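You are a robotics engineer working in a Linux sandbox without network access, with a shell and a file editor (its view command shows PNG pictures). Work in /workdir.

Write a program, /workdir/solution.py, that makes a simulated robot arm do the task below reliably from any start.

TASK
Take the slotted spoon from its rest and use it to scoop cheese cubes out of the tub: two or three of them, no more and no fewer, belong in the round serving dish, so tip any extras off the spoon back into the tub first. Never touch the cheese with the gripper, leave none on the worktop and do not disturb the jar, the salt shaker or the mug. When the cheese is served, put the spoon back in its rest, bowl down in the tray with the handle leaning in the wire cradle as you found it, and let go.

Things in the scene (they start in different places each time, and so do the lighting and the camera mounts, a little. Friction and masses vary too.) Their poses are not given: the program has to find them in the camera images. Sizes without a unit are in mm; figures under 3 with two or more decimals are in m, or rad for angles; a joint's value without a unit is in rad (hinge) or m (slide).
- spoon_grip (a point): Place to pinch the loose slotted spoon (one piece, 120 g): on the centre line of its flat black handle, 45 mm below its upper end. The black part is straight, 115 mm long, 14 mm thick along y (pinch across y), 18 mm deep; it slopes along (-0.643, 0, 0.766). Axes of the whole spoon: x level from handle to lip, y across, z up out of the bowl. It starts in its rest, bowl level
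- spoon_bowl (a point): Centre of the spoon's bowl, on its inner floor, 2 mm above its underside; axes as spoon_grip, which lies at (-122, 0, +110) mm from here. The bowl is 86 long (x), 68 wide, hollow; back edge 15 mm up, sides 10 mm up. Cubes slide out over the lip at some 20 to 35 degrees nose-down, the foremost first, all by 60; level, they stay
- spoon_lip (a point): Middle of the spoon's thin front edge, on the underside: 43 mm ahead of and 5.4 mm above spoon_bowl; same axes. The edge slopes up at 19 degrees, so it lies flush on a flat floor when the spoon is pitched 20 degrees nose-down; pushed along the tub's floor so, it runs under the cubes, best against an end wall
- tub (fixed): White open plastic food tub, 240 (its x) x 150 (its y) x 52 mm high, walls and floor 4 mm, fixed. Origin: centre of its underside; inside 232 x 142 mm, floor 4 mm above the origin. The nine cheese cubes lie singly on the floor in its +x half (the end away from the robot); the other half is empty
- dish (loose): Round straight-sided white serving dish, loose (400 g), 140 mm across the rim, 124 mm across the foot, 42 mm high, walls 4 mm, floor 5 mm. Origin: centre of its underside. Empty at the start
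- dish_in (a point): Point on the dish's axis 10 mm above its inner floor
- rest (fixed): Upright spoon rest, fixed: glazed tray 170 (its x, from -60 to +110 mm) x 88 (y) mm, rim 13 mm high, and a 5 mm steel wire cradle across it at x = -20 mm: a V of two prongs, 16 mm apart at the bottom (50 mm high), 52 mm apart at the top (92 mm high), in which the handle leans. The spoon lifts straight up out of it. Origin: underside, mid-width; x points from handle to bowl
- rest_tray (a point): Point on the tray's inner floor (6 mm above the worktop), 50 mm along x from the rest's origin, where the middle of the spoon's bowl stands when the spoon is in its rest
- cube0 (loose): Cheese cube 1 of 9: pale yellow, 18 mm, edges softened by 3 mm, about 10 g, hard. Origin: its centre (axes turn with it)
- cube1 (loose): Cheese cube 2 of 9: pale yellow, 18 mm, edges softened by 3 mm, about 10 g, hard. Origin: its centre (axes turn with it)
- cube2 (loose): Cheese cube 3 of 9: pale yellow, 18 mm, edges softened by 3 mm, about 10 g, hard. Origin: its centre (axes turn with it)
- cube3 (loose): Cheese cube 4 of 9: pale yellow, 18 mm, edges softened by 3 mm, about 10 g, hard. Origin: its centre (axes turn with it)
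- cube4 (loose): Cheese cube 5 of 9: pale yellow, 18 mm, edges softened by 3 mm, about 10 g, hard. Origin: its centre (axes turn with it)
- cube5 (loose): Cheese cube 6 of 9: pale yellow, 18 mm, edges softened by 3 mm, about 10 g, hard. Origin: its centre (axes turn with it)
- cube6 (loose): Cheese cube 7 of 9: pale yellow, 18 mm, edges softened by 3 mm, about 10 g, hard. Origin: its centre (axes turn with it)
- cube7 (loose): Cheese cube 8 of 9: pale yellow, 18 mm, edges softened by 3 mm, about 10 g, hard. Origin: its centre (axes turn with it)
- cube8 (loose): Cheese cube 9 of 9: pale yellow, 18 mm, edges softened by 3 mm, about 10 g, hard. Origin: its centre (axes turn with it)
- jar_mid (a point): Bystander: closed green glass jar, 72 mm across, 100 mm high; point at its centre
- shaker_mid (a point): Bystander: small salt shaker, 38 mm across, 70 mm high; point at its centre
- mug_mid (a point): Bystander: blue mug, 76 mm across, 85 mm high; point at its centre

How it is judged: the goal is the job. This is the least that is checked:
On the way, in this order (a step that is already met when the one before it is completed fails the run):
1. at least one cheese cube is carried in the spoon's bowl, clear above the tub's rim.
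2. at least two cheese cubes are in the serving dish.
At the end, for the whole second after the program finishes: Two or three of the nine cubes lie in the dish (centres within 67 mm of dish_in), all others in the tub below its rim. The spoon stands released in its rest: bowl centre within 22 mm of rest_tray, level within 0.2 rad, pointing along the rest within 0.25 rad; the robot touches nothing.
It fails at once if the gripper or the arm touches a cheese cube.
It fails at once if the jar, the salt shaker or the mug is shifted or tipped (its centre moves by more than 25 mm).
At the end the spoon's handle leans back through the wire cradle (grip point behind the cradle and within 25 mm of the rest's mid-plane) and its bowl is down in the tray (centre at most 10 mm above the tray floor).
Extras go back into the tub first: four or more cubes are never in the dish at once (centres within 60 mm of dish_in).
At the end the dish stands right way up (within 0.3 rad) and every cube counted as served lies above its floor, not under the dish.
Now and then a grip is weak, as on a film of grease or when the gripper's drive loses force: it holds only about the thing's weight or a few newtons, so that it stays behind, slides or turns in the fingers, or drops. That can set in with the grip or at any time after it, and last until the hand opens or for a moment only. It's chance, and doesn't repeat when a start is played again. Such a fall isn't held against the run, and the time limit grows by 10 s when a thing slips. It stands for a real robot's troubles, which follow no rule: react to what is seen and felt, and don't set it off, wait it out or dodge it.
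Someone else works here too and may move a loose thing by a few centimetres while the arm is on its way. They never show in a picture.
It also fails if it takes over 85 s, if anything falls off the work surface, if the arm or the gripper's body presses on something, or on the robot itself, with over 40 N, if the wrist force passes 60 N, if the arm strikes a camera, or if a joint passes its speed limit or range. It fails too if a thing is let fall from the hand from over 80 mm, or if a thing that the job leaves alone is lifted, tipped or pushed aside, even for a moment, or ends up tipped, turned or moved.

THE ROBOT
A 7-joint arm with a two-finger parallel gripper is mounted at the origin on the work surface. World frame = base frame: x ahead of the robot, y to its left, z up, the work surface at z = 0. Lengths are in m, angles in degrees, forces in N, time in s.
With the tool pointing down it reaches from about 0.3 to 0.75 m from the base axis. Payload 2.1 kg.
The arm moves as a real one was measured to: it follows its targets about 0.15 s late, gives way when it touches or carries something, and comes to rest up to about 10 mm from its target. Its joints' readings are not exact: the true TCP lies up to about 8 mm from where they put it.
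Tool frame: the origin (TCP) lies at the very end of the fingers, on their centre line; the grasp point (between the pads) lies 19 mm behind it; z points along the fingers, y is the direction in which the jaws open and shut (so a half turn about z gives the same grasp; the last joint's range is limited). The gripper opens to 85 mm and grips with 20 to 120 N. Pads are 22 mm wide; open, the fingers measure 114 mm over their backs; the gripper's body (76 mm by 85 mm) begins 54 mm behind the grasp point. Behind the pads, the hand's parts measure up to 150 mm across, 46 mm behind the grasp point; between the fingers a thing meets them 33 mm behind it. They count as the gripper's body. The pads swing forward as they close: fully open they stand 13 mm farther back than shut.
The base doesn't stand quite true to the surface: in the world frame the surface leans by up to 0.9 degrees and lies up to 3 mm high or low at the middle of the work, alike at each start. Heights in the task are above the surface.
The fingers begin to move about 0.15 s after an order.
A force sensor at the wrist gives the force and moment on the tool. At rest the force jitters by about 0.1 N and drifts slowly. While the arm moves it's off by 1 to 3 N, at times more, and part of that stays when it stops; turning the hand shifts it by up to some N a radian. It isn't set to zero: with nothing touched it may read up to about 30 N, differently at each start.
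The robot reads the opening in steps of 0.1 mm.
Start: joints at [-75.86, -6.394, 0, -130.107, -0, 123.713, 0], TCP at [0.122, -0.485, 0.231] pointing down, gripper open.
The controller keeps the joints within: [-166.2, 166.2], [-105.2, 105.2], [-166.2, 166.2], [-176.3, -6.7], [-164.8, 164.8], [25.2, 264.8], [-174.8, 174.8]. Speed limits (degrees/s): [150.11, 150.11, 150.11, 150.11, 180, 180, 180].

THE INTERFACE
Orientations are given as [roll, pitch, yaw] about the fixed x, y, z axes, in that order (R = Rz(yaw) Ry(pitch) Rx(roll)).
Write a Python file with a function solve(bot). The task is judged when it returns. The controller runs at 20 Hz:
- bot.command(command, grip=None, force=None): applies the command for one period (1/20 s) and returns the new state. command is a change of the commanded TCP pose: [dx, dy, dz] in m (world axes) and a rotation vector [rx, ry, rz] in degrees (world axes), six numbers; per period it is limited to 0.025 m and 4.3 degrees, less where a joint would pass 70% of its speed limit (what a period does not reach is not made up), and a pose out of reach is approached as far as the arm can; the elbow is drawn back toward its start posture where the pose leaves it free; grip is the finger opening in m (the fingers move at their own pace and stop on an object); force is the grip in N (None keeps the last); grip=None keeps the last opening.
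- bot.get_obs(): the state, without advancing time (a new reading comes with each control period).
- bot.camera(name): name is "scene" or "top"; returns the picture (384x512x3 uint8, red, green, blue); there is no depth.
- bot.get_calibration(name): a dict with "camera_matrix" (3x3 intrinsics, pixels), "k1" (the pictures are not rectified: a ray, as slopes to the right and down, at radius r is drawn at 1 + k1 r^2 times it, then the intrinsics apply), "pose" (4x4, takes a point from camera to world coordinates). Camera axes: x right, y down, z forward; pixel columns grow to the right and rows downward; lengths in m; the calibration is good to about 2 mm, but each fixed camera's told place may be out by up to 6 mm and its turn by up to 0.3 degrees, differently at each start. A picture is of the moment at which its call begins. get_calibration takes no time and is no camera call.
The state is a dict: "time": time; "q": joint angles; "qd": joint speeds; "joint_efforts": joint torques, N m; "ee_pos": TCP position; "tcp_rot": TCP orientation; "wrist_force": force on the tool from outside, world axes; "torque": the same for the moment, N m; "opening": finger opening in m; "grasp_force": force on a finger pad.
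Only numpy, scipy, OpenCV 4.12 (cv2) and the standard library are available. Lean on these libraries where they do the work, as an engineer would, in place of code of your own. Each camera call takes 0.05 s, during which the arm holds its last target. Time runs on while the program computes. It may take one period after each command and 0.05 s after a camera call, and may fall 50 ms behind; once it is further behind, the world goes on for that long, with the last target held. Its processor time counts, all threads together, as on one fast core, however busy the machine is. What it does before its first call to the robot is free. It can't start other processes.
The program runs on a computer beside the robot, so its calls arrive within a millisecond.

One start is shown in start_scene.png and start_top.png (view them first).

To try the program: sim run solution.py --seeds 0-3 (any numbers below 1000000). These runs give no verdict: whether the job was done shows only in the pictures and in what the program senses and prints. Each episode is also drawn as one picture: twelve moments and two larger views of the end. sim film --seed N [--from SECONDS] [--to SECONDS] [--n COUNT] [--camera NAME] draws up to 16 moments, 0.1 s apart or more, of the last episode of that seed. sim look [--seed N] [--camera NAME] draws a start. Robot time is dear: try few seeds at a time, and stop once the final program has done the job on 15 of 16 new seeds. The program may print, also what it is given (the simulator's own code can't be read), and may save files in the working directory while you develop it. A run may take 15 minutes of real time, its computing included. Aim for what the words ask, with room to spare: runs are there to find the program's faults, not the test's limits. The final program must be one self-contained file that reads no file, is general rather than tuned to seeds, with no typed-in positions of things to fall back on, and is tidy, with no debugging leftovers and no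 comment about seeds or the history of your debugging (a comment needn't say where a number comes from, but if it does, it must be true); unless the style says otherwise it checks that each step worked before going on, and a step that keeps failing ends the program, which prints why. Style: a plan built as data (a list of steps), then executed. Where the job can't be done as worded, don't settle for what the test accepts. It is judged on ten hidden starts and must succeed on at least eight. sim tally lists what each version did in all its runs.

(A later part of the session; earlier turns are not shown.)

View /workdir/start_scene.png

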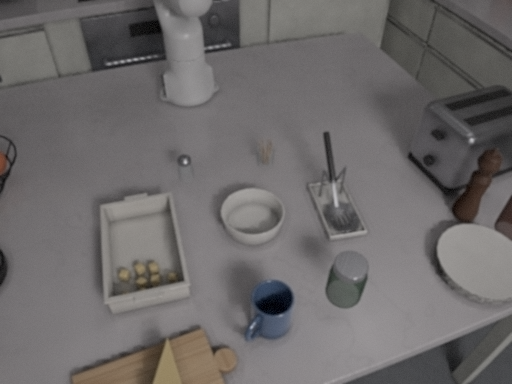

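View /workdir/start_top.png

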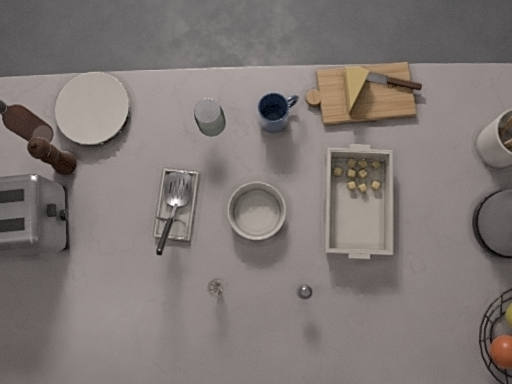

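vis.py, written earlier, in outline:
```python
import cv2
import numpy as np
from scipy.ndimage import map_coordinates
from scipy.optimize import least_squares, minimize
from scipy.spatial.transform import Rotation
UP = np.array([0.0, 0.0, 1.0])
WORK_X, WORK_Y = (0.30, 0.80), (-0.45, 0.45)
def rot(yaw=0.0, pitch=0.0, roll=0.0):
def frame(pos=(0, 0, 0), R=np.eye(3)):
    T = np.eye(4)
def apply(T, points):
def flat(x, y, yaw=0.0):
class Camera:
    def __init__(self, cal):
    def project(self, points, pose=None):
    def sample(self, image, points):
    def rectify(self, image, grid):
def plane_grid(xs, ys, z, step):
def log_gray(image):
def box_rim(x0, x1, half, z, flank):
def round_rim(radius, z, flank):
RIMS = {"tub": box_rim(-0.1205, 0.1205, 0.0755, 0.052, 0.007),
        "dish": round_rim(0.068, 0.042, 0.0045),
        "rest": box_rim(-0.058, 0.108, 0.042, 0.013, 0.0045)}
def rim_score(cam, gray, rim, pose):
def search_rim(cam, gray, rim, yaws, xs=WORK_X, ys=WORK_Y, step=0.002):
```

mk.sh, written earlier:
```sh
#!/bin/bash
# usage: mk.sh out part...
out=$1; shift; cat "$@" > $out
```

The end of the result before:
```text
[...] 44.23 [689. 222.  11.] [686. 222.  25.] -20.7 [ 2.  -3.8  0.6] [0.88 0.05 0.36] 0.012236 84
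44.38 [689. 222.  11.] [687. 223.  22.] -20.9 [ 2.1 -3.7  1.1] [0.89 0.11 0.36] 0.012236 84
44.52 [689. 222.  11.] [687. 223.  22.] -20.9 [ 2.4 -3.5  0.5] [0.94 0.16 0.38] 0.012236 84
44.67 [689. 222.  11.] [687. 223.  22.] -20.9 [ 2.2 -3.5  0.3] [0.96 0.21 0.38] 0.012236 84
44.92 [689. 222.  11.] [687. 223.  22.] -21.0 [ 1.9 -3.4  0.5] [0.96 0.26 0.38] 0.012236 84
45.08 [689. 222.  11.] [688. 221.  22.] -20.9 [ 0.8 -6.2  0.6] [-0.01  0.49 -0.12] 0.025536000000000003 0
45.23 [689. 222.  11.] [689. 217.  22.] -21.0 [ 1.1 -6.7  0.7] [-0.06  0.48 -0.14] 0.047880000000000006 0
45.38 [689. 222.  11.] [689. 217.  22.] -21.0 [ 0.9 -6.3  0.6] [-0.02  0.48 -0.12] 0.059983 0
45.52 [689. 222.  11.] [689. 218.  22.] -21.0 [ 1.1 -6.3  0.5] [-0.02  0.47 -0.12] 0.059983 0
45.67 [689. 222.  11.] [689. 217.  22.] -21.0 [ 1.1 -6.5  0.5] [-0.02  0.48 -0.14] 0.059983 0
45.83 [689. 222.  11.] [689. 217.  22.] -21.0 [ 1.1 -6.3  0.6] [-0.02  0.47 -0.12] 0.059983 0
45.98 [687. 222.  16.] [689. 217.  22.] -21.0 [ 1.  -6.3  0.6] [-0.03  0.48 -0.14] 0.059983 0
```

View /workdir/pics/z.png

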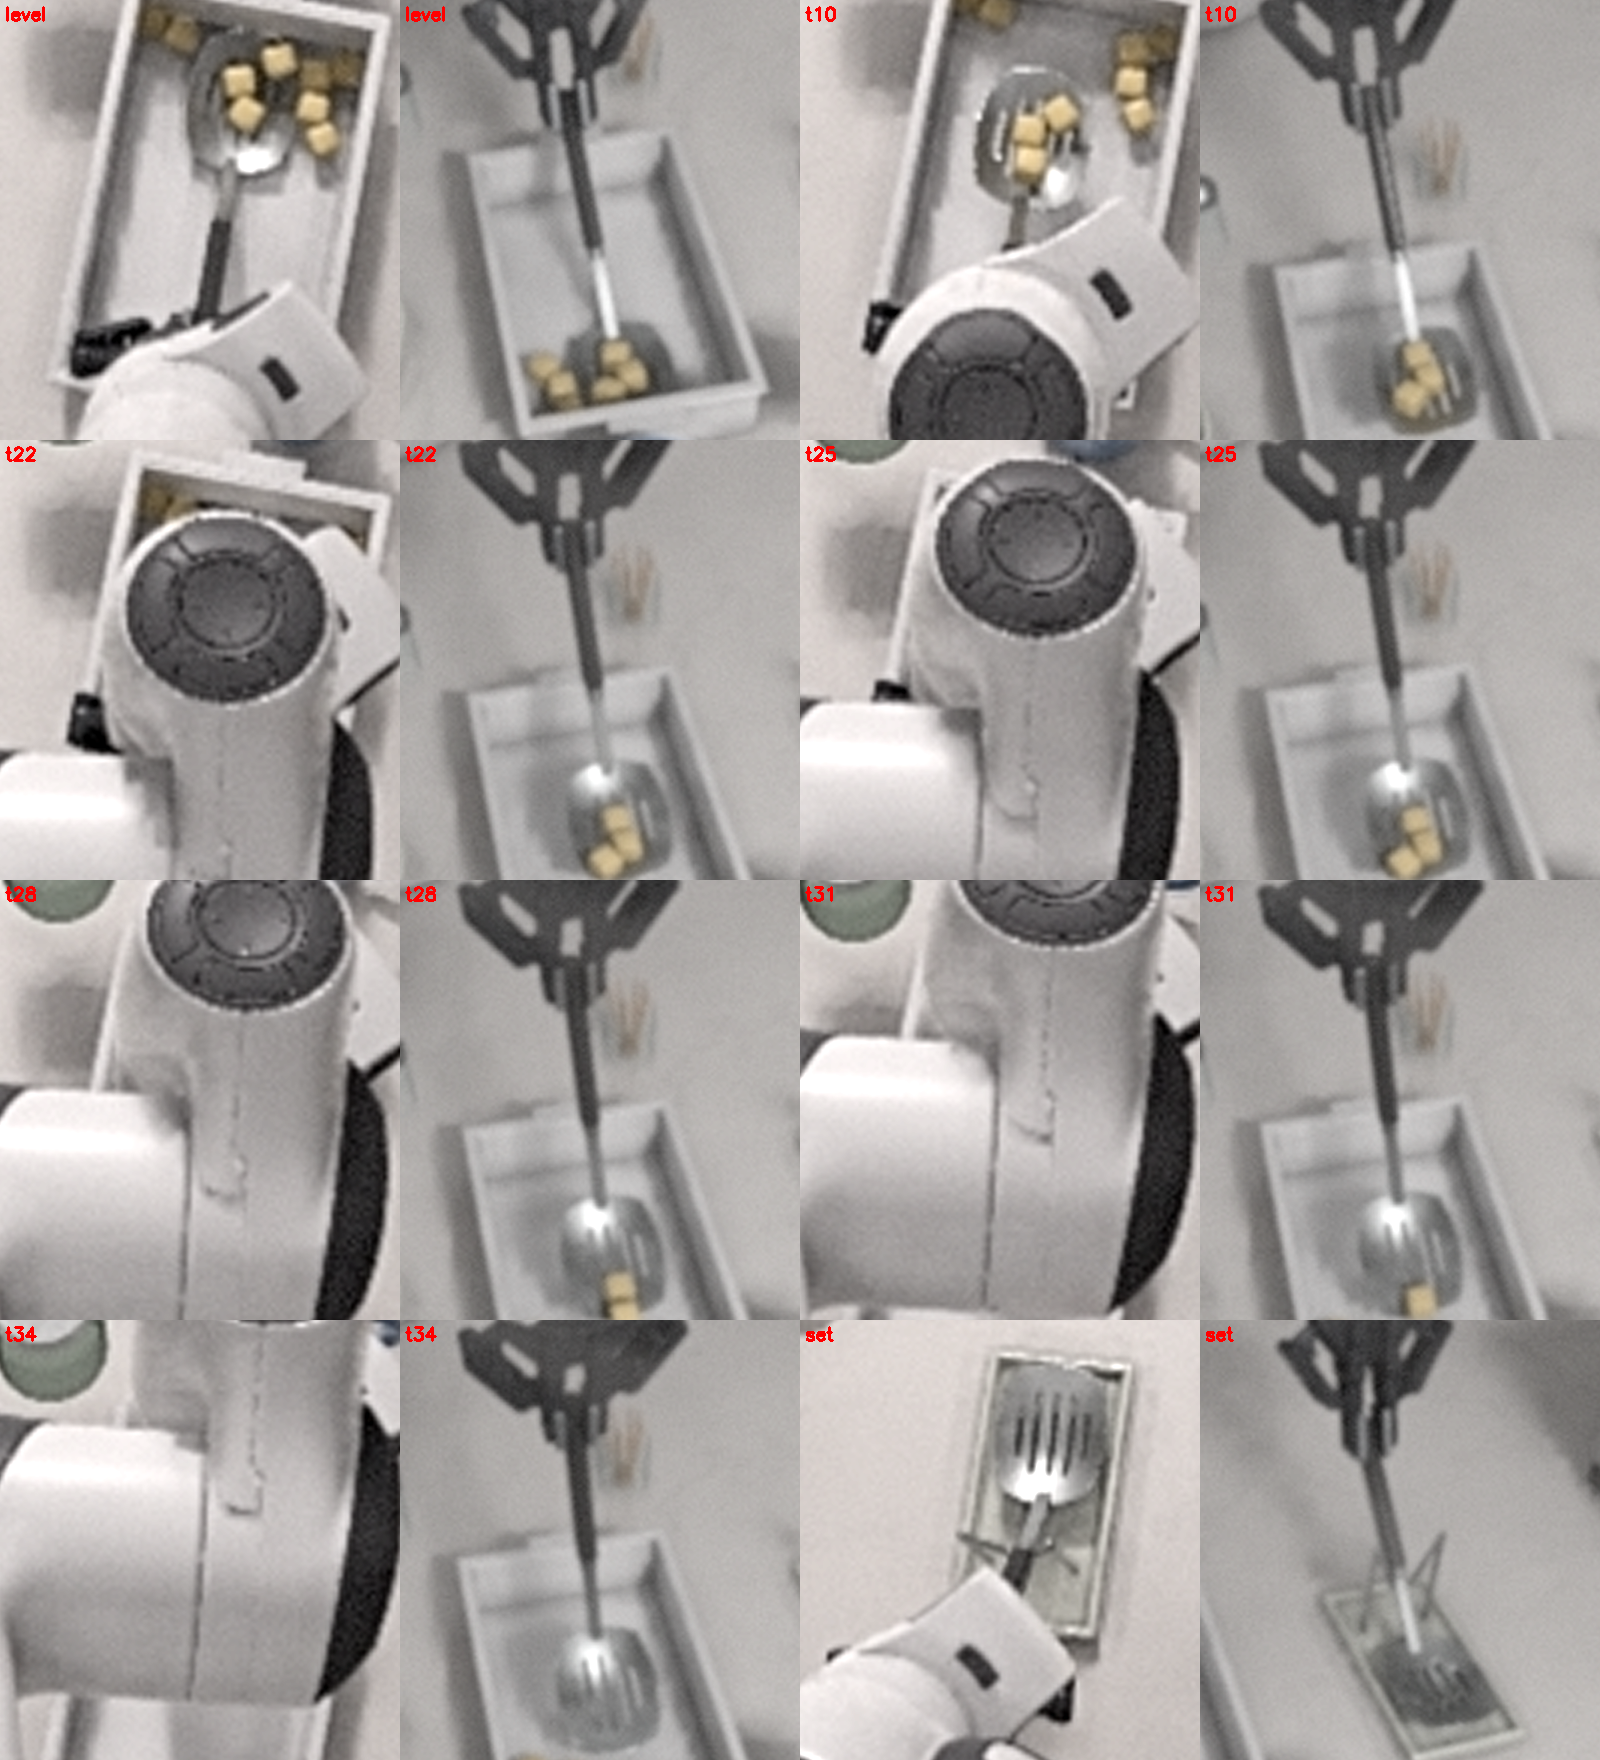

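```bash
cd /workdir; cat >> vis.py <<'E'

def nudged(pose, change):
    return frame(pose[:3, 3] + change[:3], Rotation.from_rotvec(change[3:], degrees=True).as_matrix() @ pose[:3, :3])

def locate_rim(cam, gray, name, near=None, reach=0.04):
    rim = RIMS[name]
    if near is None:
        guess = search_rim(cam, gray, rim, [0] if name == "dish" else np.arange(-45, 46, 3))
    else:
        size = np.linalg.norm(rim[0][:, :2], axis=1).max() + 0.01 + reach
        guess = search_rim(cam, gray, rim, [near[2]], near[0] + np.array([-size, size]), near[1] + np.array([-size, size]))
    return climb(lambda pose: rim_score(cam, gray, rim, pose), guess, [0.002, 0.002, name != "dish"])

def reconcile(cams, fits):
    marks = {name: rim[0][::len(rim[0]) // 8] for name, rim in RIMS.items()}
    seen = {(c, name): cams[c].project(apply(flat(*fits[c][name]), marks[name])) for c in cams for name in marks}
    sigma = np.array([0.0035] * 3 + [0.17] * 3)

    def residuals(u):
        errors, places = u[:12].reshape(2, 6), u[12:].reshape(3, 3)
        out = [u[:12]]
        for c, error in zip(cams, errors):
            pose = nudged(cams[c].pose, error * sigma)
            for name, place in zip(marks, places):
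                out.append((cams[c].project(apply(flat(*place), marks[name]), pose) - seen[c, name]).ravel() / 0.7)
        return np.concatenate(out)

    u = least_squares(residuals, np.concatenate([np.zeros(12)] + [fits["top"][name] for name in marks]), method="lm").x
    for c, error in zip(cams, u[:12].reshape(2, 6)):
        cams[c].pose = nudged(cams[c].pose, error * sigma)
    return dict(zip(marks, u[12:].reshape(3, 3)))

def survey(cals, images):
    cams = {c: Camera(cals[c]) for c in ("top","scene")}
    fits = {"top": {}, "scene": {}}
    for n in RIMS:
        fits["top"][n] = locate_rim(cams["top"], log_gray(images["top"]), n)[0]
        fits["scene"][n] = locate_rim(cams["scene"], log_gray(images["scene"]), n, fits["top"][n], .025)[0]
    return cams, reconcile(cams, fits), fits
E
cat > t2.py <<'E'
from vis import *
import pickle,time
np.set_printoptions(suppress=True,linewidth=200,precision=4)
D=[pickle.load(open(f'data/s{i}.pkl','rb')) for i in range(8)]
tiles=[]
for d in D:
    t=time.time()
    ims={c:np.mean(d[c],0).astype(np.float32) for c in('top','scene')}
    cams,P,f=survey({c:d[c+'_cal'] for c in ims},ims)
    print(time.time()-t,[P[n]-f['top'][n] for n in P])
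    R=flat(*P['rest'])
    x,y=np.meshgrid(np.arange(.13,-.13,-.0005),np.arange(.055,-.055,-.0005),indexing='ij')
    tl=cams['top'].rectify(ims['top'],apply(R,np.stack([x,y,x*0+.016],-1)))[:,:,::-1]*1.4
    tl[20::20,10::20]=(0,0,255); tiles.append(tl)
    
L=pickle.load(open('data/e1.pkl','rb'))
cams,P,f=survey(L['cal'],L['im'][0]); t2=[]
for s in L['im']:
  if s['name'] in('lifted','back'):
    S=frame(s['st']['ee_pos'],rot(*s['st']['tcp_rot'][::-1]))@np.linalg.inv(frame((-.1355,0,.126),rot(0,-20,180))@frame((0,0,.019)))
    for c in cams:
        x,y=np.meshgrid(np.arange(.08,-.08,-.0004),np.arange(.088,-.088,-.0004),indexing='ij')
        tl=cams[c].rectify(s[c],apply(S,np.stack([x,y,x*0+.008],-1)))[:,:,::-1]*1.4
        tl[::25,20::25]=(0,0,255); t2.append(tl[:,:440])
cv2.imwrite('pics/z.png',np.vstack([np.hstack(tiles)[:,:1760],np.hstack(t2)]))
E
python3 t2.py
```

View /workdir/pics/z.png

```text
0.16538619995117188 [array([-0.0063,  0.0003,  0.0379]), array([-0.0073,  0.0002,  0.0081]), array([-0.0053,  0.0009, -0.0561])]
0.15027713775634766 [array([ 0.003 , -0.0061,  0.0315]), array([ 0.0035, -0.0056, -0.0002]), array([ 0.0046, -0.0059, -0.109 ])]
0.1587657928466797 [array([-0.0047,  0.0021, -0.0398]), array([-0.0062,  0.0036,  0.036 ]), array([-0.0054,  0.0028,  0.1001])]
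0.15361738204956055 [array([-0.0007,  0.0043,  0.1696]), array([-0.0007,  0.0038,  0.0875]), array([0.0066, 0.004 , 0.047 ])]
0.14421796798706055 [array([0.0014, 0.0021, 0.2866]), array([0.0005, 0.0005, 0.0142]), array([0.0012, 0.0016, 0.2171])]
0.14915800094604492 [array([ 0.    , -0.0012,  0.0379]), array([ 0.0004, -0.001 , -0.0001]), array([-0.0006, -0.0014,  0.3024])]
0.14945602416992188 [array([0.0009, 0.0018, 0.1444]), array([0.0018, 0.0025, 0.0103]), array([0.0001, 0.0022, 0.0568])]
0.1552426815032959 [array([-0.001 ,  0.0027, -0.0796]), array([-0.0025,  0.0029,  0.0532]), array([ 0.0008,  0.0032, -0.3886])]
[ WARN:0@1.838] global loadsave.cpp:1063 imwrite_ Unsupported depth image for selected encoder is fallbacked to CV_8U.
```

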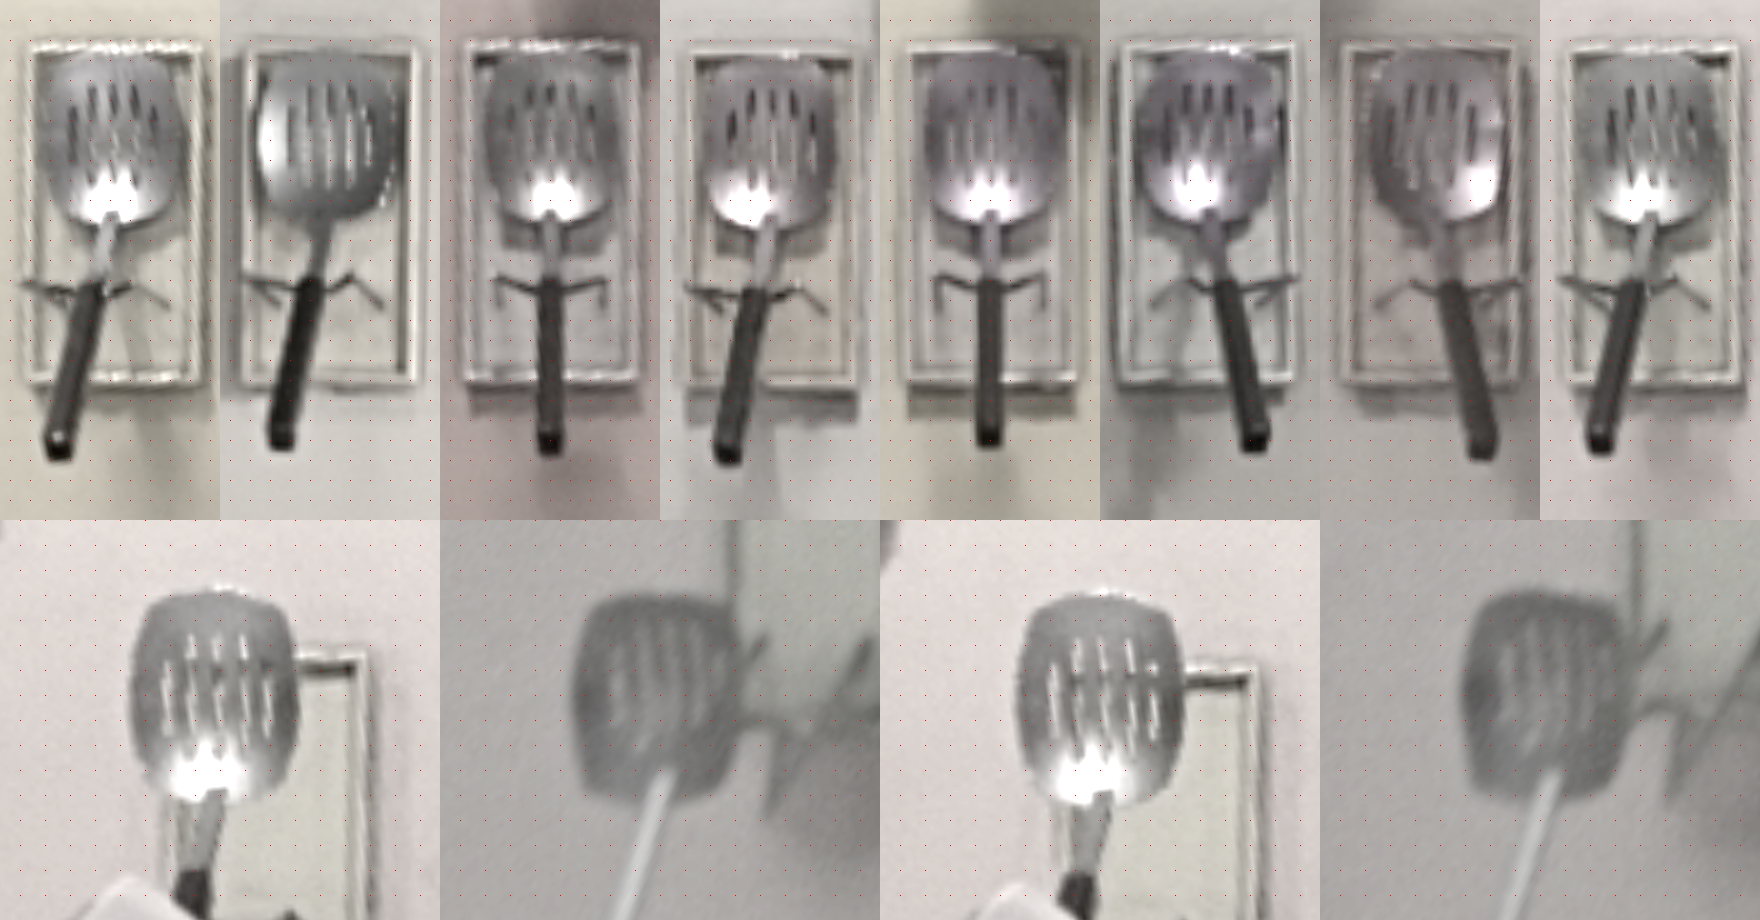

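```bash
cd /workdir; cat > sp.py <<'E'

GRIP_POINT = np.array([-0.122, 0.0, 0.110])
ALONG = np.array([-0.643, 0.0, 0.766])
ACROSS = np.array([0.0, 1.0, 0.0])
DEEP = np.cross(ACROSS, ALONG)
HANDLE_ENDS = (-0.070, 0.045)

def unit(v):
    return v / np.linalg.norm(v, axis=-1, keepdims=True)

def bowl_outline():
    angle = np.radians(np.linspace(-160, 160, 36))
    ray = np.stack([np.cos(angle), np.sin(angle)], 1)
    ray /= (np.abs(ray) ** 3).sum(1, keepdims=True) ** (1 / 3)
    size = np.array([0.043, 0.034])
    points = np.c_[ray * size, 0.010 - 0.0045 * ray[:, 0]]
    return points, np.c_[unit(np.sign(ray) * ray ** 2 / size), 0 * angle]

BOWL, BOWL_NORMALS = bowl_outline()

def spoon_scores(views, poses, held):
    """How well each candidate pose puts the handle's and the bowl's outline on edges in the pictures."""
    R, origin = poses[:, :3, :3], poses[:, None, :3, 3]
    along, across, deep = (R @ ALONG)[:, None], (R @ ACROSS)[:, None], (R @ DEEP)[:, None]
    grip = origin + (R @ GRIP_POINT)[:, None]
    stations = np.linspace(-0.064, -0.016 if held else 0.040, 7 if held else 12)[:, None]
    bowl, bowl_normals = origin + BOWL @ R.transpose(0, 2, 1), BOWL_NORMALS @ R.transpose(0, 2, 1)
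    total = 0
    for cam, gray in views:
        side = unit(np.cross(along, grip - cam.pose[:3, 3]))
        ahead = unit(np.cross(grip - cam.pose[:3, 3], side))
        centres = [grip + stations * along] * 2 + [grip + HANDLE_ENDS[0] * along] * 4
        normals = [side, -side] + [-ahead] * 4
        if not held:
            centres += [grip + HANDLE_ENDS[1] * along] * 4
            normals += [ahead] * 4
        normals = np.concatenate([np.broadcast_to(n, c.shape) for n, c in zip(normals, centres)], 1)
        reach = 0.0065 * np.abs((normals * across).sum(-1)) + 0.008 * np.abs((normals * deep).sum(-1))
        edge = np.concatenate(centres, 1) + normals * reach[..., None]
        step = cam.rectify(gray, edge + 0.003 * normals) - cam.rectify(gray, edge - 0.003 * normals)
        total = total + np.tanh(step / 0.6).mean(1)
        step = cam.rectify(gray, bowl + 0.003 * bowl_normals) - cam.rectify(gray, bowl - 0.003 * bowl_normals)
        total = total + np.tanh(np.maximum(step, -0.3 * step) / 0.25).mean(1)
    return total / (2 * len(views))

def fit_spoon(views, guess, pivot, spread, held, rounds=8, count=200):
    """Cross-entropy search about a pivot on the spoon; spread is the expected error along and about its axes."""
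    rng = np.random.default_rng(0)
    def poses_of(u):
        change = u * spread
        T = np.tile(np.eye(4), (len(u), 1, 1))
        T[:, :3, :3] = Rotation.from_rotvec(change[:, 3:], degrees=True).as_matrix()
        T[:, :3, 3] = change[:, :3] + pivot - T[:, :3, :3] @ pivot
        return guess @ T
    mean, cov, elite = np.zeros(6), np.eye(6), np.zeros((1, 6))
    for turn in range(rounds):
        u = np.vstack([elite, rng.multivariate_normal(mean, cov, count * (1 if turn else 4))])
        elite = u[np.argsort(0.006 * (u ** 2).sum(1) - spoon_scores(views, poses_of(u), held))[:count // 10]]
        mean, cov = elite[:count // 20].mean(0), 1.3 * np.cov(elite.T) + 1e-4 * np.eye(6)
    best = poses_of(mean[None])
    return best[0], spoon_scores(views, best, held)[0]
E
cat > t3.py <<'E'
from vis import *
exec(open('sp.py').read())
import pickle,time
np.set_printoptions(suppress=True,linewidth=200,precision=1)
def show(T): return np.r_[T[:3,3]*1e3,Rotation.from_matrix(T[:3,:3]).as_euler('xyz',degrees=True)]
D=[pickle.load(open(f'data/s{i}.pkl','rb')) for i in range(8)]
for d in D:
    ims={c:np.mean(d[c],0).astype(np.float32) for c in('top','scene')}
    cams,P,f=survey({c:d[c+'_cal'] for c in ims},ims)
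    R=flat(*P['rest']); t=time.time()
    V=[(cams[c],log_gray(ims[c])) for c in cams]
    T,s=fit_spoon(V,R@frame((.05,0,.008)),np.array([-.06,0,.05]),np.array([.01,.005,.004,3,4,3]),False)
    print(show(np.linalg.inv(R)@T),round(s,2),time.time()-t)
L=pickle.load(open('data/e1.pkl','rb'))
cams,P,f=survey(L['cal'],L['im'][0])
for s in L['im'][5:]:
    S=frame(s['st']['ee_pos'],rot(*s['st']['tcp_rot'][::-1]))@np.linalg.inv(frame((-.1355,0,.126),rot(0,-20,180))@frame((0,0,.019)))
    V=[(cams[c],log_gray(s[c])) for c in cams]
    T,sc=fit_spoon(V,S,np.array([-.135,0,.126]),np.array([.006,.005,.006,1,3,1]),True)
    T2,sc2=fit_spoon(V,S,np.array([-.135,0,.126]),np.array([.012,.005,.012,1,25,1]),True)
    print(s['name'],show(np.linalg.inv(S)@T),round(sc,2),show(np.linalg.inv(S)@T2),round(sc2,2),[spoon_scores([v],T[None],True).round(2).tolist() for v in V])
E
python3 t3.py
```

```text
[60.  -3.7  4.9  2.3 -3.2 -3. ] 0.63 0.05088067054748535
[62.9  6.   6.3  2.  -6.  -0.2] 0.72 0.04644894599914551
[59.2 -1.1  4.9 -0.2 -4.  -0.2] 0.73 0.04721355438232422
[43.4  3.3  0.6  1.9  0.9  0.6] 0.58 0.047065019607543945
[59.4 -2.2  9.1  0.2 -5.3 -1.2] 0.65 0.04515862464904785
[58.9  2.3  7.2 -2.3 -4.8  2. ] 0.68 0.04604768753051758
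[63.1 -4.4 11.1 -0.9 -6.7 -1.2] 0.65 0.04602766036987305
[61.9  2.9  6.7  3.6 -5.4 -1.4] 0.61 0.047061920166015625
closed [ 5.2  0.7 -6.6  1.1 -0.9  0.6] 0.48 [ 9.2  1.5  1.4  0.6 -7.   0.7] 0.5 [[0.4099999964237213], [0.550000011920929]]
lifted [ 8.5  1.8 -2.8  0.8 -4.7  0.7] 0.65 [ 9.1  1.8 -2.1  0.7 -5.7  0.5] 0.66 [[0.5699999928474426], [0.7400000095367432]]
over [18.5  3.9 11.9  1.  -3.2  1. ] 0.45 [ 29.9   2.8  28.9   0.4 -13.7   0.7] 0.43 [[0.3199999928474426], [0.5899999737739563]]
low [18.9  0.6 18.3  0.4 -5.8  0.3] 0.46 [19.3  1.  18.8  0.4 -5.9  0.5] 0.46 [[0.30000001192092896], [0.6299999952316284]]
touch [ 8.7  5.3 -7.2  1.2 -1.7  0.6] 0.5 [  8.    4.2 -10.5   0.5  -5.6   0.7] 0.53 [[0.33000001311302185], [0.6700000166893005]]
mid [19.8  2.9 13.2  1.  -5.7  0.6] 0.54 [19.9  2.5 12.1  0.8 -7.5  0.5] 0.54 [[0.3700000047683716], [0.7099999785423279]]
wall [ 9.2  0.6  1.1  0.2 -1.1 -0.2] 0.36 [ 31.8   1.3  43.8   0.5 -17.4   0.4] 0.42 [[0.17000000178813934], [0.550000011920929]]
level [ -1.4   0.5 -13.7   0.5   2.1   0.4] 0.72 [ 6.7 -0.5 -2.5  0.4 -5.3 -0.2] 0.72 [[0.75], [0.6800000071525574]]
up [ 8.5  0.5 -2.1  0.2 -4.6  0.3] 0.71 [ 9.   0.7 -1.6  0.2 -6.4  0.2] 0.72 [[0.6899999976158142], [0.7200000286102295]]
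t10 [ 8.5  2.4 -2.7  0.4  0.3  0.7] 0.5 [ 44.8  -1.9  47.6  -0.2 -15.9  -0.1] 0.53 [[0.3700000047683716], [0.6299999952316284]]
t16 [ 8.8  3.8 -3.9  1.   0.5  0.9] 0.46 [ 40.6  -1.1  52.4   0.  -19.3   0.1] 0.48 [[0.25], [0.6800000071525574]]
t19 [  4.7   6.3 -12.9   1.4  -0.7   0.8] 0.5 [  5.1   6.1 -13.5   1.3  -1.3   0.7] 0.51 [[0.3199999928474426], [0.6899999976158142]]
t22 [16.2  3.2 10.9  0.8 -3.7  0.8] 0.49 [17.3  3.1 12.9  0.8 -5.2  0.8] 0.49 [[0.30000001192092896], [0.6700000166893005]]
t25 [11.9  4.7  0.6  0.9 -3.3  0.6] 0.41 [ 26.5   3.4  27.2  -0.  -13.9   1.1] 0.34 [[0.11999999731779099], [0.6899999976158142]]
t28 [15.   2.2  9.5  0.6 -3.6  0.6] 0.36 [ 49.3  -4.8 122.9   0.4 -41.8  -0.6] 0.43 [[0.05999999865889549], [0.6499999761581421]]
t31 [ 8.7  4.3 -6.   0.6 -1.3  0.1] 0.37 [13.3  4.3 -0.9  0.3 -7.2  0.2] 0.4 [[0.11999999731779099], [0.6200000047683716]]
t34 [10.8  3.4 -0.2  0.7 -2.4  0.6] 0.4 [10.6  3.4 -0.8  0.7 -2.2  0.5] 0.4 [[0.14000000059604645], [0.6600000262260437]]
t37 [12.1  2.5  8.4  0.7 -3.6  0.6] 0.39 [ 10.8   6.7 -12.9   0.9  -5.3   0.9] 0.59 [[0.14000000059604645], [0.6499999761581421]]
t40 [11.1  4.7 -0.7  0.5 -3.9  0.5] 0.67 [11.7  4.6 -0.4  0.4 -4.5  0.5] 0.67 [[0.7200000286102295], [0.6299999952316284]]
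t43 [13.   3.6  9.   0.7 -6.  -0.2] 0.7 [13.9  3.8  9.8  0.7 -6.6 -0.1] 0.7 [[0.7900000214576721], [0.6000000238418579]]
t46 [10.9  5.   0.9  0.6 -1.9  0.4] 0.59 [ 16.4   3.1  23.5   0.4 -10.6  -0.4] 0.66 [[0.6200000047683716], [0.5600000023841858]]
t49 [10.7  3.8  9.  -0.2 -3.3  0.6] 0.57 [ 19.4   1.6  37.6  -0.2 -15.7  -0.6] 0.65 [[0.6200000047683716], [0.5199999809265137]]
back [ 7.4  0.2 -4.3  0.4 -4.6  0.3] 0.65 [ 8.  -0.3 -3.6  0.4 -5.8  0. ] 0.66 [[0.5600000023841858], [0.7300000190734863]]
set [ 9.9 -3.   1.9  0.4 -3.7  0.4] 0.49 [ 9.6 -2.3  1.1  0.1 -6.6 -0.2] 0.51 [[0.46000000834465027], [0.5199999809265137]]
end [ 7.9 -9.6  0.9  0.6 -2.1  0.6] 0.4 [ 12.1  -5.4 -24.3   0.3  -2.9   0.8] 0.47 [[0.7099999785423279], [0.09000000357627869]]
```

```bash
cd /workdir; cat > cu.py <<'E'

def yellowness(image):
    """Cheese colour as an amount (brightness counts) and as a hue (brightness does not)."""
    warm = np.minimum(image[..., 0], image[..., 1])
    return warm - image[..., 2], np.log((warm + 8) / (image[..., 2] + 8))

def cheese_map(cam, image, pose, xs, ys, z):
    grid = plane_grid(xs, ys, z, 0.001)
    return cam.rectify(image, apply(pose, grid)), grid

def cube_centres(mask, grid):
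    depth = cv2.distanceTransform(mask.astype(np.uint8), cv2.DIST_L2, 5)
    left, centres = mask.astype(np.float32), []
    while True:
        cover = cv2.GaussianBlur(left, (0, 0), 5) - 0.6 * cv2.GaussianBlur(left, (0, 0), 10)
        row, col = np.unravel_index(cover.argmax(), cover.shape)
        if left[max(row-7,0):row+8, max(col-7,0):col+8].sum() < 110: return np.array(centres).reshape(-1, 2)
        centres.append(grid[row, col, :2]); cv2.circle(left, (int(col), int(row)), 12, 0, -1)
E
cat > body.py <<'E'

PINCH = GRIP_POINT + 0.021 * ALONG
LIP = frame((0.043, 0, 0.0054))
inv = np.linalg.inv

class StepFailed(Exception): pass
class Slipped(Exception): pass

def difference(a, b):
    return np.r_[a[:3, 3] - b[:3, 3], Rotation.from_matrix(a[:3, :3] @ b[:3, :3].T).as_rotvec(degrees=True)]

def raised(pose, height):
    return frame(UP * height) @ pose

def hand_on_spoon(lean):
    return frame(PINCH, rot(0, -lean, 180)) @ frame((0, 0, 0.019))

def show(T): return np.r_[T[:3,3]*1e3,Rotation.from_matrix(T[:3,:3]).as_euler('xyz',degrees=True)].round(1)

class Arm:
    LAG, GAIN = 3, 0.14

    def __init__(self, bot):
        self.bot, self.state = bot, bot.get_obs()
        self.targets = deque([self.pose] * (self.LAG + 1), self.LAG + 1)
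        self.forces = deque([self.state["wrist_force"]], 3)
        self.tool, self.holding = np.eye(4), False
        self.tare()

    @property
    def pose(self):
        return frame(self.state["ee_pos"], rot(*self.state["tcp_rot"][::-1]))

    @property
    def tip(self):
        return self.pose @ self.tool

    @property
    def target(self):
        return self.targets[-1] @ self.tool

    @property
    def force(self):
        return np.mean(self.forces, 0) - self.zero

    def tare(self):
        self.zero = np.mean(self.forces, 0)

    def step(self, target, soft=(), **grip):
        error = difference(self.targets[0] @ self.tool, self.tip)
        for axis in soft:
            error[:3] -= axis * (axis @ error[:3])
        error[:3] += np.cross(np.radians(error[3:]), self.pose[:3, 3] - self.tip[:3, 3])
        hand = target @ inv(self.tool)
        self.state = self.bot.command(difference(hand, self.targets[-1]) + self.GAIN * error, **grip)
        self.targets.append(hand)
        self.forces.append(self.state["wrist_force"])
        if self.holding and self.state["opening"] < 0.006:
            raise Slipped("the spoon left the fingers")

    def move(self, goal, speed=0.25, turn=45, soft=(), until=None):
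        start = self.target
        change = difference(goal, start)
        seconds = max(1.5 * np.linalg.norm(change[:3]) / speed, 1.5 * np.linalg.norm(change[3:]) / turn, 0.3)
        for u in np.linspace(0, 1, int(seconds * 20) + 1)[1:]:
            self.step(nudged(start, change * u * u * (3 - 2 * u)), soft)
            if until and until():
                return True
        return False

    def creep(self, direction, distance, speed, force, soft=()):
        for _ in range(int(distance / speed * 20)):
            self.step(frame(direction * speed / 20) @ self.target, soft)
            if -self.force @ direction > force:
                return True
        return False

    def wait(self, seconds, soft=(), **grip):
        for _ in range(int(seconds * 20)):
            self.step(self.target, soft, **grip)

    def settle(self, seconds=1.0):
        self.wait(0.25)
        for _ in range(int(seconds * 20)):
            error = difference(self.target, self.tip)
            if np.linalg.norm(error[:3]) < 0.002 and np.linalg.norm(error[3:]) < 0.7:
                break
            self.step(self.target)

class Job:
    def __init__(s, bot):
        s.bot, s.arm = bot, Arm(bot)
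    def say(s,*a): print(f"{s.bot.get_obs()['time']:.1f}",*a)
    def look(s,tag=''):
        s.bot.tag=tag
        s.images = {c: s.bot.camera(c).astype(np.float32) for c in ("scene","top")}
        s.bot.tag=''
    def views(s): return [(s.cams[c], log_gray(s.images[c])) for c in s.cams]
    def survey(s):
        s.look('survey')
        s.cams,P,_=survey({c:s.bot.get_calibration(c) for c in s.images},s.images)
        s.tub,s.rest,s.dish=flat(*P['tub']),flat(*P['rest']),P['dish']
        s.say({k:v.round(3) for k,v in P.items()})
        s.tub_cubes()
    def tub_cubes(s):
        v,g=cheese_map(s.cams['top'],s.images['top'],s.tub,(-.06,.125),(-.08,.08),.018)
        s.cubes=cube_centres(yellowness(v)[1]>.27,g); s.say('cubes',len(s.cubes))
    def seated(s):
        T,sc=fit_spoon(s.views(),s.rest@frame((.058,0,.008),rot(0,-4)),np.array([-.06,0,.05]),np.array([.007,.005,.004,3,3,3]),False,count=400)
        s.say('seated',show(inv(s.rest)@T),round(sc,2)); return T
    def measure(s,tag):
        a=s.arm; s.look(tag); pose=a.pose
        g=pose@s.hold
        T,sc=fit_spoon(s.views(),g,PINCH,np.array([.005,.004,.005,.7,1.5,.7]),True,count=300)
        s.say(tag,show(inv(g)@T),round(sc,2),a.state['opening'],round(a.state['grasp_force']))
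        s.bot.note(tag,T)
        if sc<.45: raise Slipped('lost')
        s.hold=inv(pose)@T; a.tool=s.hold@LIP; return T
    def take(s):
        a=s.arm; H=hand_on_spoon(20); T=s.seated()
        a.move(raised(T@H@frame((0,0,-.06)),.04),.45,60)
        a.move(T@H@frame((0,0,-.055))); a.wait(.3,grip=.055); a.settle(); s.look('hover')
        a.move(T@H,.12); a.settle(); a.wait(.6,soft=np.eye(3),grip=0,force=100)
        s.say('closed',show(inv(T@H)@a.pose),a.state['opening'],a.state['grasp_force'])
        s.hold=inv(H); a.tool=s.hold@LIP; a.holding=True
        a.move(raised(a.target,.11),.18); a.settle(); s.measure('lifted')
    def scoop(s):
        a=s.arm; s.tub_cubes()
        lanes=np.linspace(-.028,.028,29)
        n=np.clip((.028-np.abs(s.cubes[:,1]-lanes[:,None]))/.012,0,1).sum(1)
        i=np.argmin(np.abs(n-3)+10*np.abs(lanes)); y=lanes[i]; x=min(s.cubes[:,0].min()-.028,.04)
        s.say('lane',y,n[i].round(1),n.round(1)[::4],x)
        at=lambda x,y,z,p:s.tub@frame((x,y,z),rot(0,p)); fw=s.tub[:3,0]
        a.move(at(x,y,max(.08,a.target[2,3]),10)); a.move(at(x,y,.02,22),.2); a.settle(.5); a.tare()
        ok=a.creep(-UP,.045,.03,2.5,[UP]); z=a.target[2,3]; a.wait(.2,[UP])
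        s.say('floor',ok,show(inv(s.tub)@a.tip),z,a.force.round(1))
        a.move(at(.07,y,z,22),.08,soft=[UP],until=lambda:a.force@fw<-6)
        ok=a.creep(fw,.075,.035,5,[UP,fw]); p=show(inv(s.tub)@a.tip)
        s.say('wall',ok,p,a.force.round(1)); s.look('wall')
        a.move(at(p[0]/1e3+.002,y,p[2]/1e3+.016,0),.05,30,soft=[UP,fw])
        a.move(at(.07,y/2,.085,-3),.12); a.settle(.5); s.count()
    def count(s):
        T=s.measure('count')
        v,g=cheese_map(s.cams['top'],s.images['top'],T,(-.05,.055),(-.042,.042),.016)
        w,_=cheese_map(s.cams['scene'],s.images['scene'],T,(-.05,.055),(-.042,.042),.016)
        m=(yellowness(v)[1]>.3)&(cv2.dilate(yellowness(w)[1],np.ones((7,7)))>.25)
        s.n=len(cube_centres(m,g)); s.say('count',s.n,m.sum())
    def trim(s):
        a=s.arm; at=lambda p:s.tub@frame((.03,0,.04),rot(0,p))
        a.move(at(16),.15); a.settle(.3)
        def area():
            s.bot.tag='trim'; im=s.bot.camera('scene').astype(np.float32); s.bot.tag=''
            w,_=cheese_map(s.cams['scene'],im,a.pose@s.hold,(-.045,.048),(-.04,.04),.014)
            return (yellowness(w)[1]>.28).sum()
        A=[area()]
        for p in np.arange(16,45,.5):
            a.step(at(p)); A.append(area())
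            if A[-1]<max(A)*3.3/s.n: break
        s.say('trim',p,np.array(A))
        a.move(at(p-15),turn=70); a.move(s.tub@frame((.06,0,.085),rot(0,-3)),.15); a.settle(.5); s.count()
    def find_dish(s):
        p,sc=locate_rim(s.cams['top'],log_gray(s.images['top']),'dish',s.dish,.06); s.say('dish',(p-s.dish).round(3),round(sc,2)); s.dish=p
    def serve(s):
        a=s.arm; s.find_dish()
        yaw=np.degrees(np.arctan2(s.tub[1,0],s.tub[0,0]))*0
        at=lambda x,z,p:flat(*s.dish[:2],yaw)@frame((x,0,z),rot(0,p))
        a.move(raised(a.target,.03)); a.move(at(.02,.115,-3),.25); a.settle(.3); s.look('overdish'); s.find_dish()
        a.move(at(.005,.05,12),.15); a.move(at(0,.028,33),.1,25); a.move(at(0,.028,46),.1,25); a.wait(.5); s.look('poured')
        s.say('pour',show(inv(at(0,0,0))@a.tip),a.state['q'].round(),a.force.round(1))
        a.move(at(0,.115,10),.2)
    def stow(s):
        a=s.arm; seat=s.rest@frame((.054,0,.008),rot(0,-2))@LIP
        a.move(raised(seat,.105)); a.settle(); s.measure('overrest')
        a.move(raised(seat,.018),.12); a.settle(); a.tare()
        ok=a.creep(-UP,.04,.03,2.5,[UP]); s.say('set',ok,show(inv(seat)@a.tip),a.force.round(1)); s.look('set')
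        a.holding=False; a.wait(.6,np.eye(3),grip=.055); a.tool=np.eye(4)
        a.move(a.target@frame((0,0,-.07)),.15); a.move(frame((-.05,0,.03))@a.target); s.look('end'); s.seated()

def solve(bot):
    np.set_printoptions(suppress=True,linewidth=200)
    j=Job(bot); j.survey(); j.take()
    for k in range(4):
        j.scoop()
        for _ in range(4):
            if j.n>3: j.trim()
        if 2<=j.n<=3: j.serve(); break
    j.stow()
E
cat > harness.py <<'E'

import pickle as _pk, glob as _glob, traceback as _tb
class _Rec:
    def __init__(s,bot): s.b=bot; s.tag=''; s.L={'s':[],'im':[],'notes':[],'cal':{c:bot.get_calibration(c) for c in('top','scene')}}
    def get_obs(s): return s.b.get_obs()
    def get_calibration(s,c): return s.b.get_calibration(c)
    def command(s,c,**k):
        st=s.b.command(c,**k); s.L['s'].append(dict(st,cmd=np.array(c),k=k)); return st
    def camera(s,c):
        import sys
        f=sys._getframe(1); names=[]
        while f and len(names)<5: names.append(f.f_code.co_name); f=f.f_back
        st=s.b.get_obs(); im=s.b.camera(c)
        if c=='scene' or not s.L['im'] or 'top' in s.L['im'][-1]: s.L['im'].append(dict(name=s.tag or '/'.join([n for n in names if n not in('look','<dictcomp>','<listcomp>')][:2]),st=st))
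        s.L['im'][-1][c]=im; return im
    def note(s,*a): s.L['notes'].append((len(s.L['im'])-1,)+a)
_solve=solve
def solve(bot):
    r=_Rec(bot); key=int(abs(r.L['cal']['top']['pose'][0,3])*1e6)%100000
    print('log',key)
    try: _solve(r)
    except Exception: print(_tb.format_exc()[-500:]); r.tag='fail'; r.camera('scene'); r.camera('top')
    finally: _pk.dump(r.L,open(f'data/r{key}_{len(_glob.glob(f"data/r{key}_*"))}.pkl','wb'))
E
sed -i '1i from collections import deque' vis.py
./mk.sh x.py vis.py sp.py cu.py body.py harness.py; time sim run x.py --seeds 0-3
```

```text
seed 0: ran (44.03 s, 0.33 s of it while the program computed)
  peaks (forces smoothed over 0.04 s; joint_speed as a share of its limit): {'wrist_N': 20.39, 'joint_speed': 0.52}
  printed:
    log 75108
    0.3 {'tub': array([  0.593,   0.015, -17.053]), 'dish': array([ 0.608, -0.206,  0.007]), 'rest': array([  0.599,   0.215, -11.446])}
    0.3 cubes 1
    0.4 seated [60.4 -3.4  5.   2.3 -4.  -3.1] 0.62
    7.5 closed [ 3.1 -1.7 -0.8  0.5  0.4  0. ] 0.012369000000000002 97.30774998664856
    9.7 lifted [-10.7  -0.8  -8.6   0.1   1.9   0. ] 0.71 0.012369000000000002 98
    9.7 cubes 1
    9.7 lane 0.0 1.0 [0.  0.  0.3 1.  1.  1.  1.  1. ] 0.04
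    12.8 floor True [28.6 -5.1 13.8 -1.  23.  -0.1] 0.011000000000000038 [-4.2  1.2  3. ]
    13.4 wall True [63.5 -5.5 13.2  0.3 22.1 -1.2] [-5.4  0.6  1.4]
    16.1 count [ 8.3  0.3  8.9  0.2 -3.3 -0. ] 0.75 0.012369000000000002 98
    16.1 count 0 0
    16.1 cubes 2
    16.1 lane 0.0 1.4 [1.  1.  1.  1.4 1.2 1.  1.  1. ] 0.04
    18.5 floor True [35.7 -0.5 18.9  0.  22.2  0.2] 0.009500000000000314 [-3.   0.6  7.8]
    19.2 wall True [74.3 -2.8 16.6  0.3 21.4 -0.5] [-5.9 -0.7  6.9]
    21.9 count [ 2.5  0.8  2.7  0.2 -2.   0. ] 0.72 0.012369000000000002 98
    21.9 count 0 0
    21.9 cubes 3
    21.9 lane 0.028 1.8 [1.  1.  1.  1.  0.7 1.  1.2 1.8] 0.04
    24.1 floor True [28.7 29.1 13.2  0.1 23.1  0.4] 0.010999999999999899 [-4.4  1.7  3.7]
    25.1 wall True [81.4 31.7  9.3  0.5 21.7 -0.2] [-5.7  1.6 -0.8]
    27.9 count [11.1 -0.  11.6 -0.  -2.9  0.1] 0.59 0.012369000000000002 98
    27.9 count 0 0
    27.9 cubes 3
    27.9 lane 0.028 1.5 [1.  1.  1.  1.1 1.1 1.  1.  1.5] 0.04
    30.2 floor True [35.1 29.1 17.9  0.1 22.4  0.4] 0.010999999999999371 [-1.8  0.7  7.1]
    32.4 wall True [110.7  29.2   6.1   0.2  22.8   0. ] [-5.5  1.1 -2.8]
    35.4 count [ 2.8 -0.1  3.5  0.1 -1.5  0. ] 0.51 0.012236 101
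    35.4 count 0 0
    37.7 overrest [-1.4  0.4 -1.3  0.1 -0.6  0.2] 0.63 0.012236 100
    40.9 set True [-2.  -2.8  1.8 -0.3  0.2  0.1] [1.2 0.1 2.8]
    42.7 seated [56.  -3.3  1.6  2.2 -0.7 -2.7] 0.6
seed 1: ran (54.03 s, 0.38 s of it while the program computed)
  peaks (forces smoothed over 0.04 s; joint_speed as a share of its limit): {'wrist_N': 13.0, 'joint_speed': 0.69}
  printed:
    log 57459
    0.3 {'tub': array([ 0.578, -0.219, 15.487]), 'dish': array([ 0.592, -0.011,  0.001]), 'rest': array([0.591, 0.236, 1.297])}
    0.3 cubes 6
    0.4 seated [63.   5.9  6.   1.7 -6.2 -0. ] 0.73
    7.4 closed [ 5.6  0.8  0.7 -0.   0.7  0. ] 0.012635 97.12928652763367
    9.7 lifted [-9.4  0.7 -3.6  0.1  0.2 -0.1] 0.69 0.012635 97
    9.7 cubes 6
    9.7 lane 0.0 3.0 [3.1 4.  3.  3.  3.  2.8 0.9 0.2] 0.010000000000000089
    14.8 floor True [ 9.2  1.4  9.6 -0.2 21.6 -0.2] 0.0005000000000000004 [-1.1  0.3  3.9]
    17.5 wall True [110.7   0.4  11.7   0.2  22.8   0.1] [-5.2 -1.1  6.3]
    20.4 count [ 4.9  6.8 -1.1  0.2 -1.5  0.3] 0.72 0.012635 97
    20.4 count 0 173
    20.4 cubes 7
    20.4 lane -0.016 3.0 [3.5 3.3 2.8 2.1 2.  2.  0.8 0. ] 0.013000000000000091
    22.8 floor True [ 10.6 -16.2   8.4  -0.5  22.1  -0.4] 0.00349999999999992 [-1.4  0.6  4.5]
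    25.5 wall True [115.3 -15.1  10.8   0.4  22.6  -0. ] [-5.2 -1.5  5.2]
    28.4 count [ 0.3 -1.2 -0.7 -0.4 -0.2 -0.3] 0.64 0.012635 97
    28.4 count 1 283
    28.4 cubes 7
    28.4 lane -0.012 2.0 [2.  2.  2.  1.4 0.7 0.2 0.8 1. ] 0.0230000000000001
    30.8 floor True [ 19.8 -13.5   7.8  -0.6  22.2  -0.4] 0.0034999999999999754 [-1.8  0.5  4.8]
    33.2 wall True [115.3 -10.6  10.1   0.4  22.7   0.1] [-5.4 -1.   4.8]
    36.1 count [ 0.4  0.4  0.5  0.  -0.3 -0. ] 0.63 0.012635 97
    36.1 count 0 0
    36.1 cubes 5
    36.1 lane 0.028 1.5 [0.  0.  0.  0.  0.  0.  0.7 1.5] 0.035000000000000114
    38.5 floor True [31.8 25.9  7.6 -0.6 22.2 -0.3] 0.0034999999999999754 [-1.8  0.6  5.9]
    40.6 wall True [116.4  28.9  10.1   0.4  22.7  -0.1] [-4.9 -1.7  4.3]
    43.6 count [-1.3  1.3 -0.8  0.2  0.3  0.4] 0.72 0.012502000000000001 105
    43.6 count 0 77
    47.5 overrest [-4.5 -5.1 -0.4 -0.7  0.2 -0.8] 0.63 0.012502000000000001 105
    50.9 set True [-3.3  2.6 -2.2 -0.   0.1  0.9] [-0.2  2.   2.7]
    52.6 seated [62.7  5.1  6.   1.7 -5.8 -0.2] 0.68
seed 2: ran (10.14 s, 0.29 s of it while the program computed)
  peaks (forces smoothed over 0.04 s; joint_speed as a share of its limit): {'wrist_N': 6.0, 'joint_speed': 0.68}
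  printed:
    log 68852
    0.3 {'tub': array([  0.579,   0.217, -14.041]), 'dish': array([ 0.599, -0.209,  0.036]), 'rest': array([ 0.579,  0.009, -8.23 ])}
    0.3 cubes 0
    0.4 seated [59.3 -1.   4.6 -0.2 -4.3 -0.2] 0.73
    6.5 closed [ 2.4  0.2  0.3 -0.5  0.2 -0.2] 0.012635 96.66306138038635
    8.7 lifted [-2.5  1.6  0.8  0.1 -0.5  0.3] 0.75 0.012635 97
    8.7 cubes 0
    .py", line 347, in scoop
        i=np.argmin(np.abs(n-3)+10*np.abs(lanes)); y=lanes[i]; x=min(s.cubes[:,0].min()-.028,.04)
                                                                     ~~~~~~~~~~~~~~~~^^
        return umr_minimum(a, axis, None, out, keepdims, initial, where)
    ValueError: zero-size array to reduction operation minimum which has no identity
seed 3: ran (45.73 s, 0.33 s of it while the program computed)
  peaks (forces smoothed over 0.04 s; joint_speed as a share of its limit): {'wrist_N': 19.09, 'joint_speed': 0.69}; upsets: ['dish was moved 25 mm at 3.4 s']
  printed:
    log 81875
    0.3 {'tub': array([ 0.568, -0.222,  2.722]), 'dish': array([ 0.607, -0.011,  0.083]), 'rest': array([0.573, 0.212, 0.434])}
    0.3 cubes 1
    0.4 seated [57.8 -1.3 11.1  1.6 -5.9 -1.3] 0.57
    6.7 closed [-0.7 -3.2 -2.1  0.5  0.1  0.1] 0.012502000000000001 97.19124555587769
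    8.9 lifted [-1.2 -3.5 -1.2 -0.2 -1.  -0.1] 0.58 0.012502000000000001 97
    8.9 cubes 1
    8.9 lane 0.0 1.0 [1.  1.  1.  1.  0.9 0.3 0.  0. ] 0.036000000000000115
    13.8 floor True [30.3 -0.1  3.8 -0.2 22.4 -0.3] 0.0034999999999996423 [-2.  -2.3  0.6]
    14.7 wall True [77.2 -4.4  5.  -0.7 22.1  0.2] [-5.3 -1.   0.7]
    17.6 count [11.   4.4  6.   0.1 -2.1  0.3] 0.63 0.012369000000000002 98
    17.6 count 0 0
    17.6 cubes 1
    17.6 lane 0.0 0.0 [0.  0.  0.  0.  0.  0.  0.  0.1] 0.04
    20.2 floor True [40.2 -2.1  8.4 -0.7 21.4 -0.3] 0.0004999999999997229 [-0.6  0.3  3.3]
    21.6 wall True [90.8 -0.8 10.6  0.2 23.1 -0.1] [-5.6 -0.   6.9]
    24.3 count [ 2.   0.8  0.4 -0.1 -0.7  0.2] 0.6 0.012369000000000002 98
    24.3 count 0 0
    24.3 cubes 2
    24.3 lane 0.0 1.0 [0.  0.  0.2 0.8 1.  1.  1.  1.1] 0.04
    26.9 floor True [41.1 -2.7  7.9 -0.8 21.2 -0.3] -0.0010000000000007503 [-0.5  0.5  4.4]
    27.4 wall True [58.8 -2.4  8.4 -0.5 21.7  0.3] [-8.5 -0.8  8.4]
    30.2 count [ 1.2 -0.2  8.6 -0.3 -2.2 -0.1] 0.63 0.012369000000000002 98
    30.2 count 0 0
    30.2 cubes 3
    30.2 lane 0.0 2.0 [1.  1.  1.1 1.7 1.7 1.  1.  1.1] 0.04
    32.5 floor True [37.1 -0.3 14.3 -0.2 22.2 -0.2] 0.009500000000000203 [-1.   0.2  5.4]
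    33.2 wall True [61.1  2.5  6.5 -0.1 22.2  0.3] [-5.5  0.  -1.5]
    36.0 count [ 3.1  0.1 -0.2 -0.  -2.4  0.2] 0.69 0.012369000000000002 98
    36.0 count 0 2
    39.3 overrest [-0.7 -2.2  4.9  0.5 -1.9  0.8] 0.55 0.012369000000000002 98
    42.6 set True [-3.2  0.7 -3.9  0.   0.4  0.1] [-0.6  0.   2.7]
    44.4 seated [62.3  5.1  4.1  4.4 -8.  -0.7] 0.56
seed 0 drawn, picture: /workdir/pics/film_13_0.png
seed 1 drawn, picture: /workdir/pics/film_13_1.png
seed 2 drawn, picture: /workdir/pics/film_13_2.png
seed 3 drawn, picture: /workdir/pics/film_13_3.png
4 run

real	1m27.160s
user	0m0.023s
sys	0m0.017s
```

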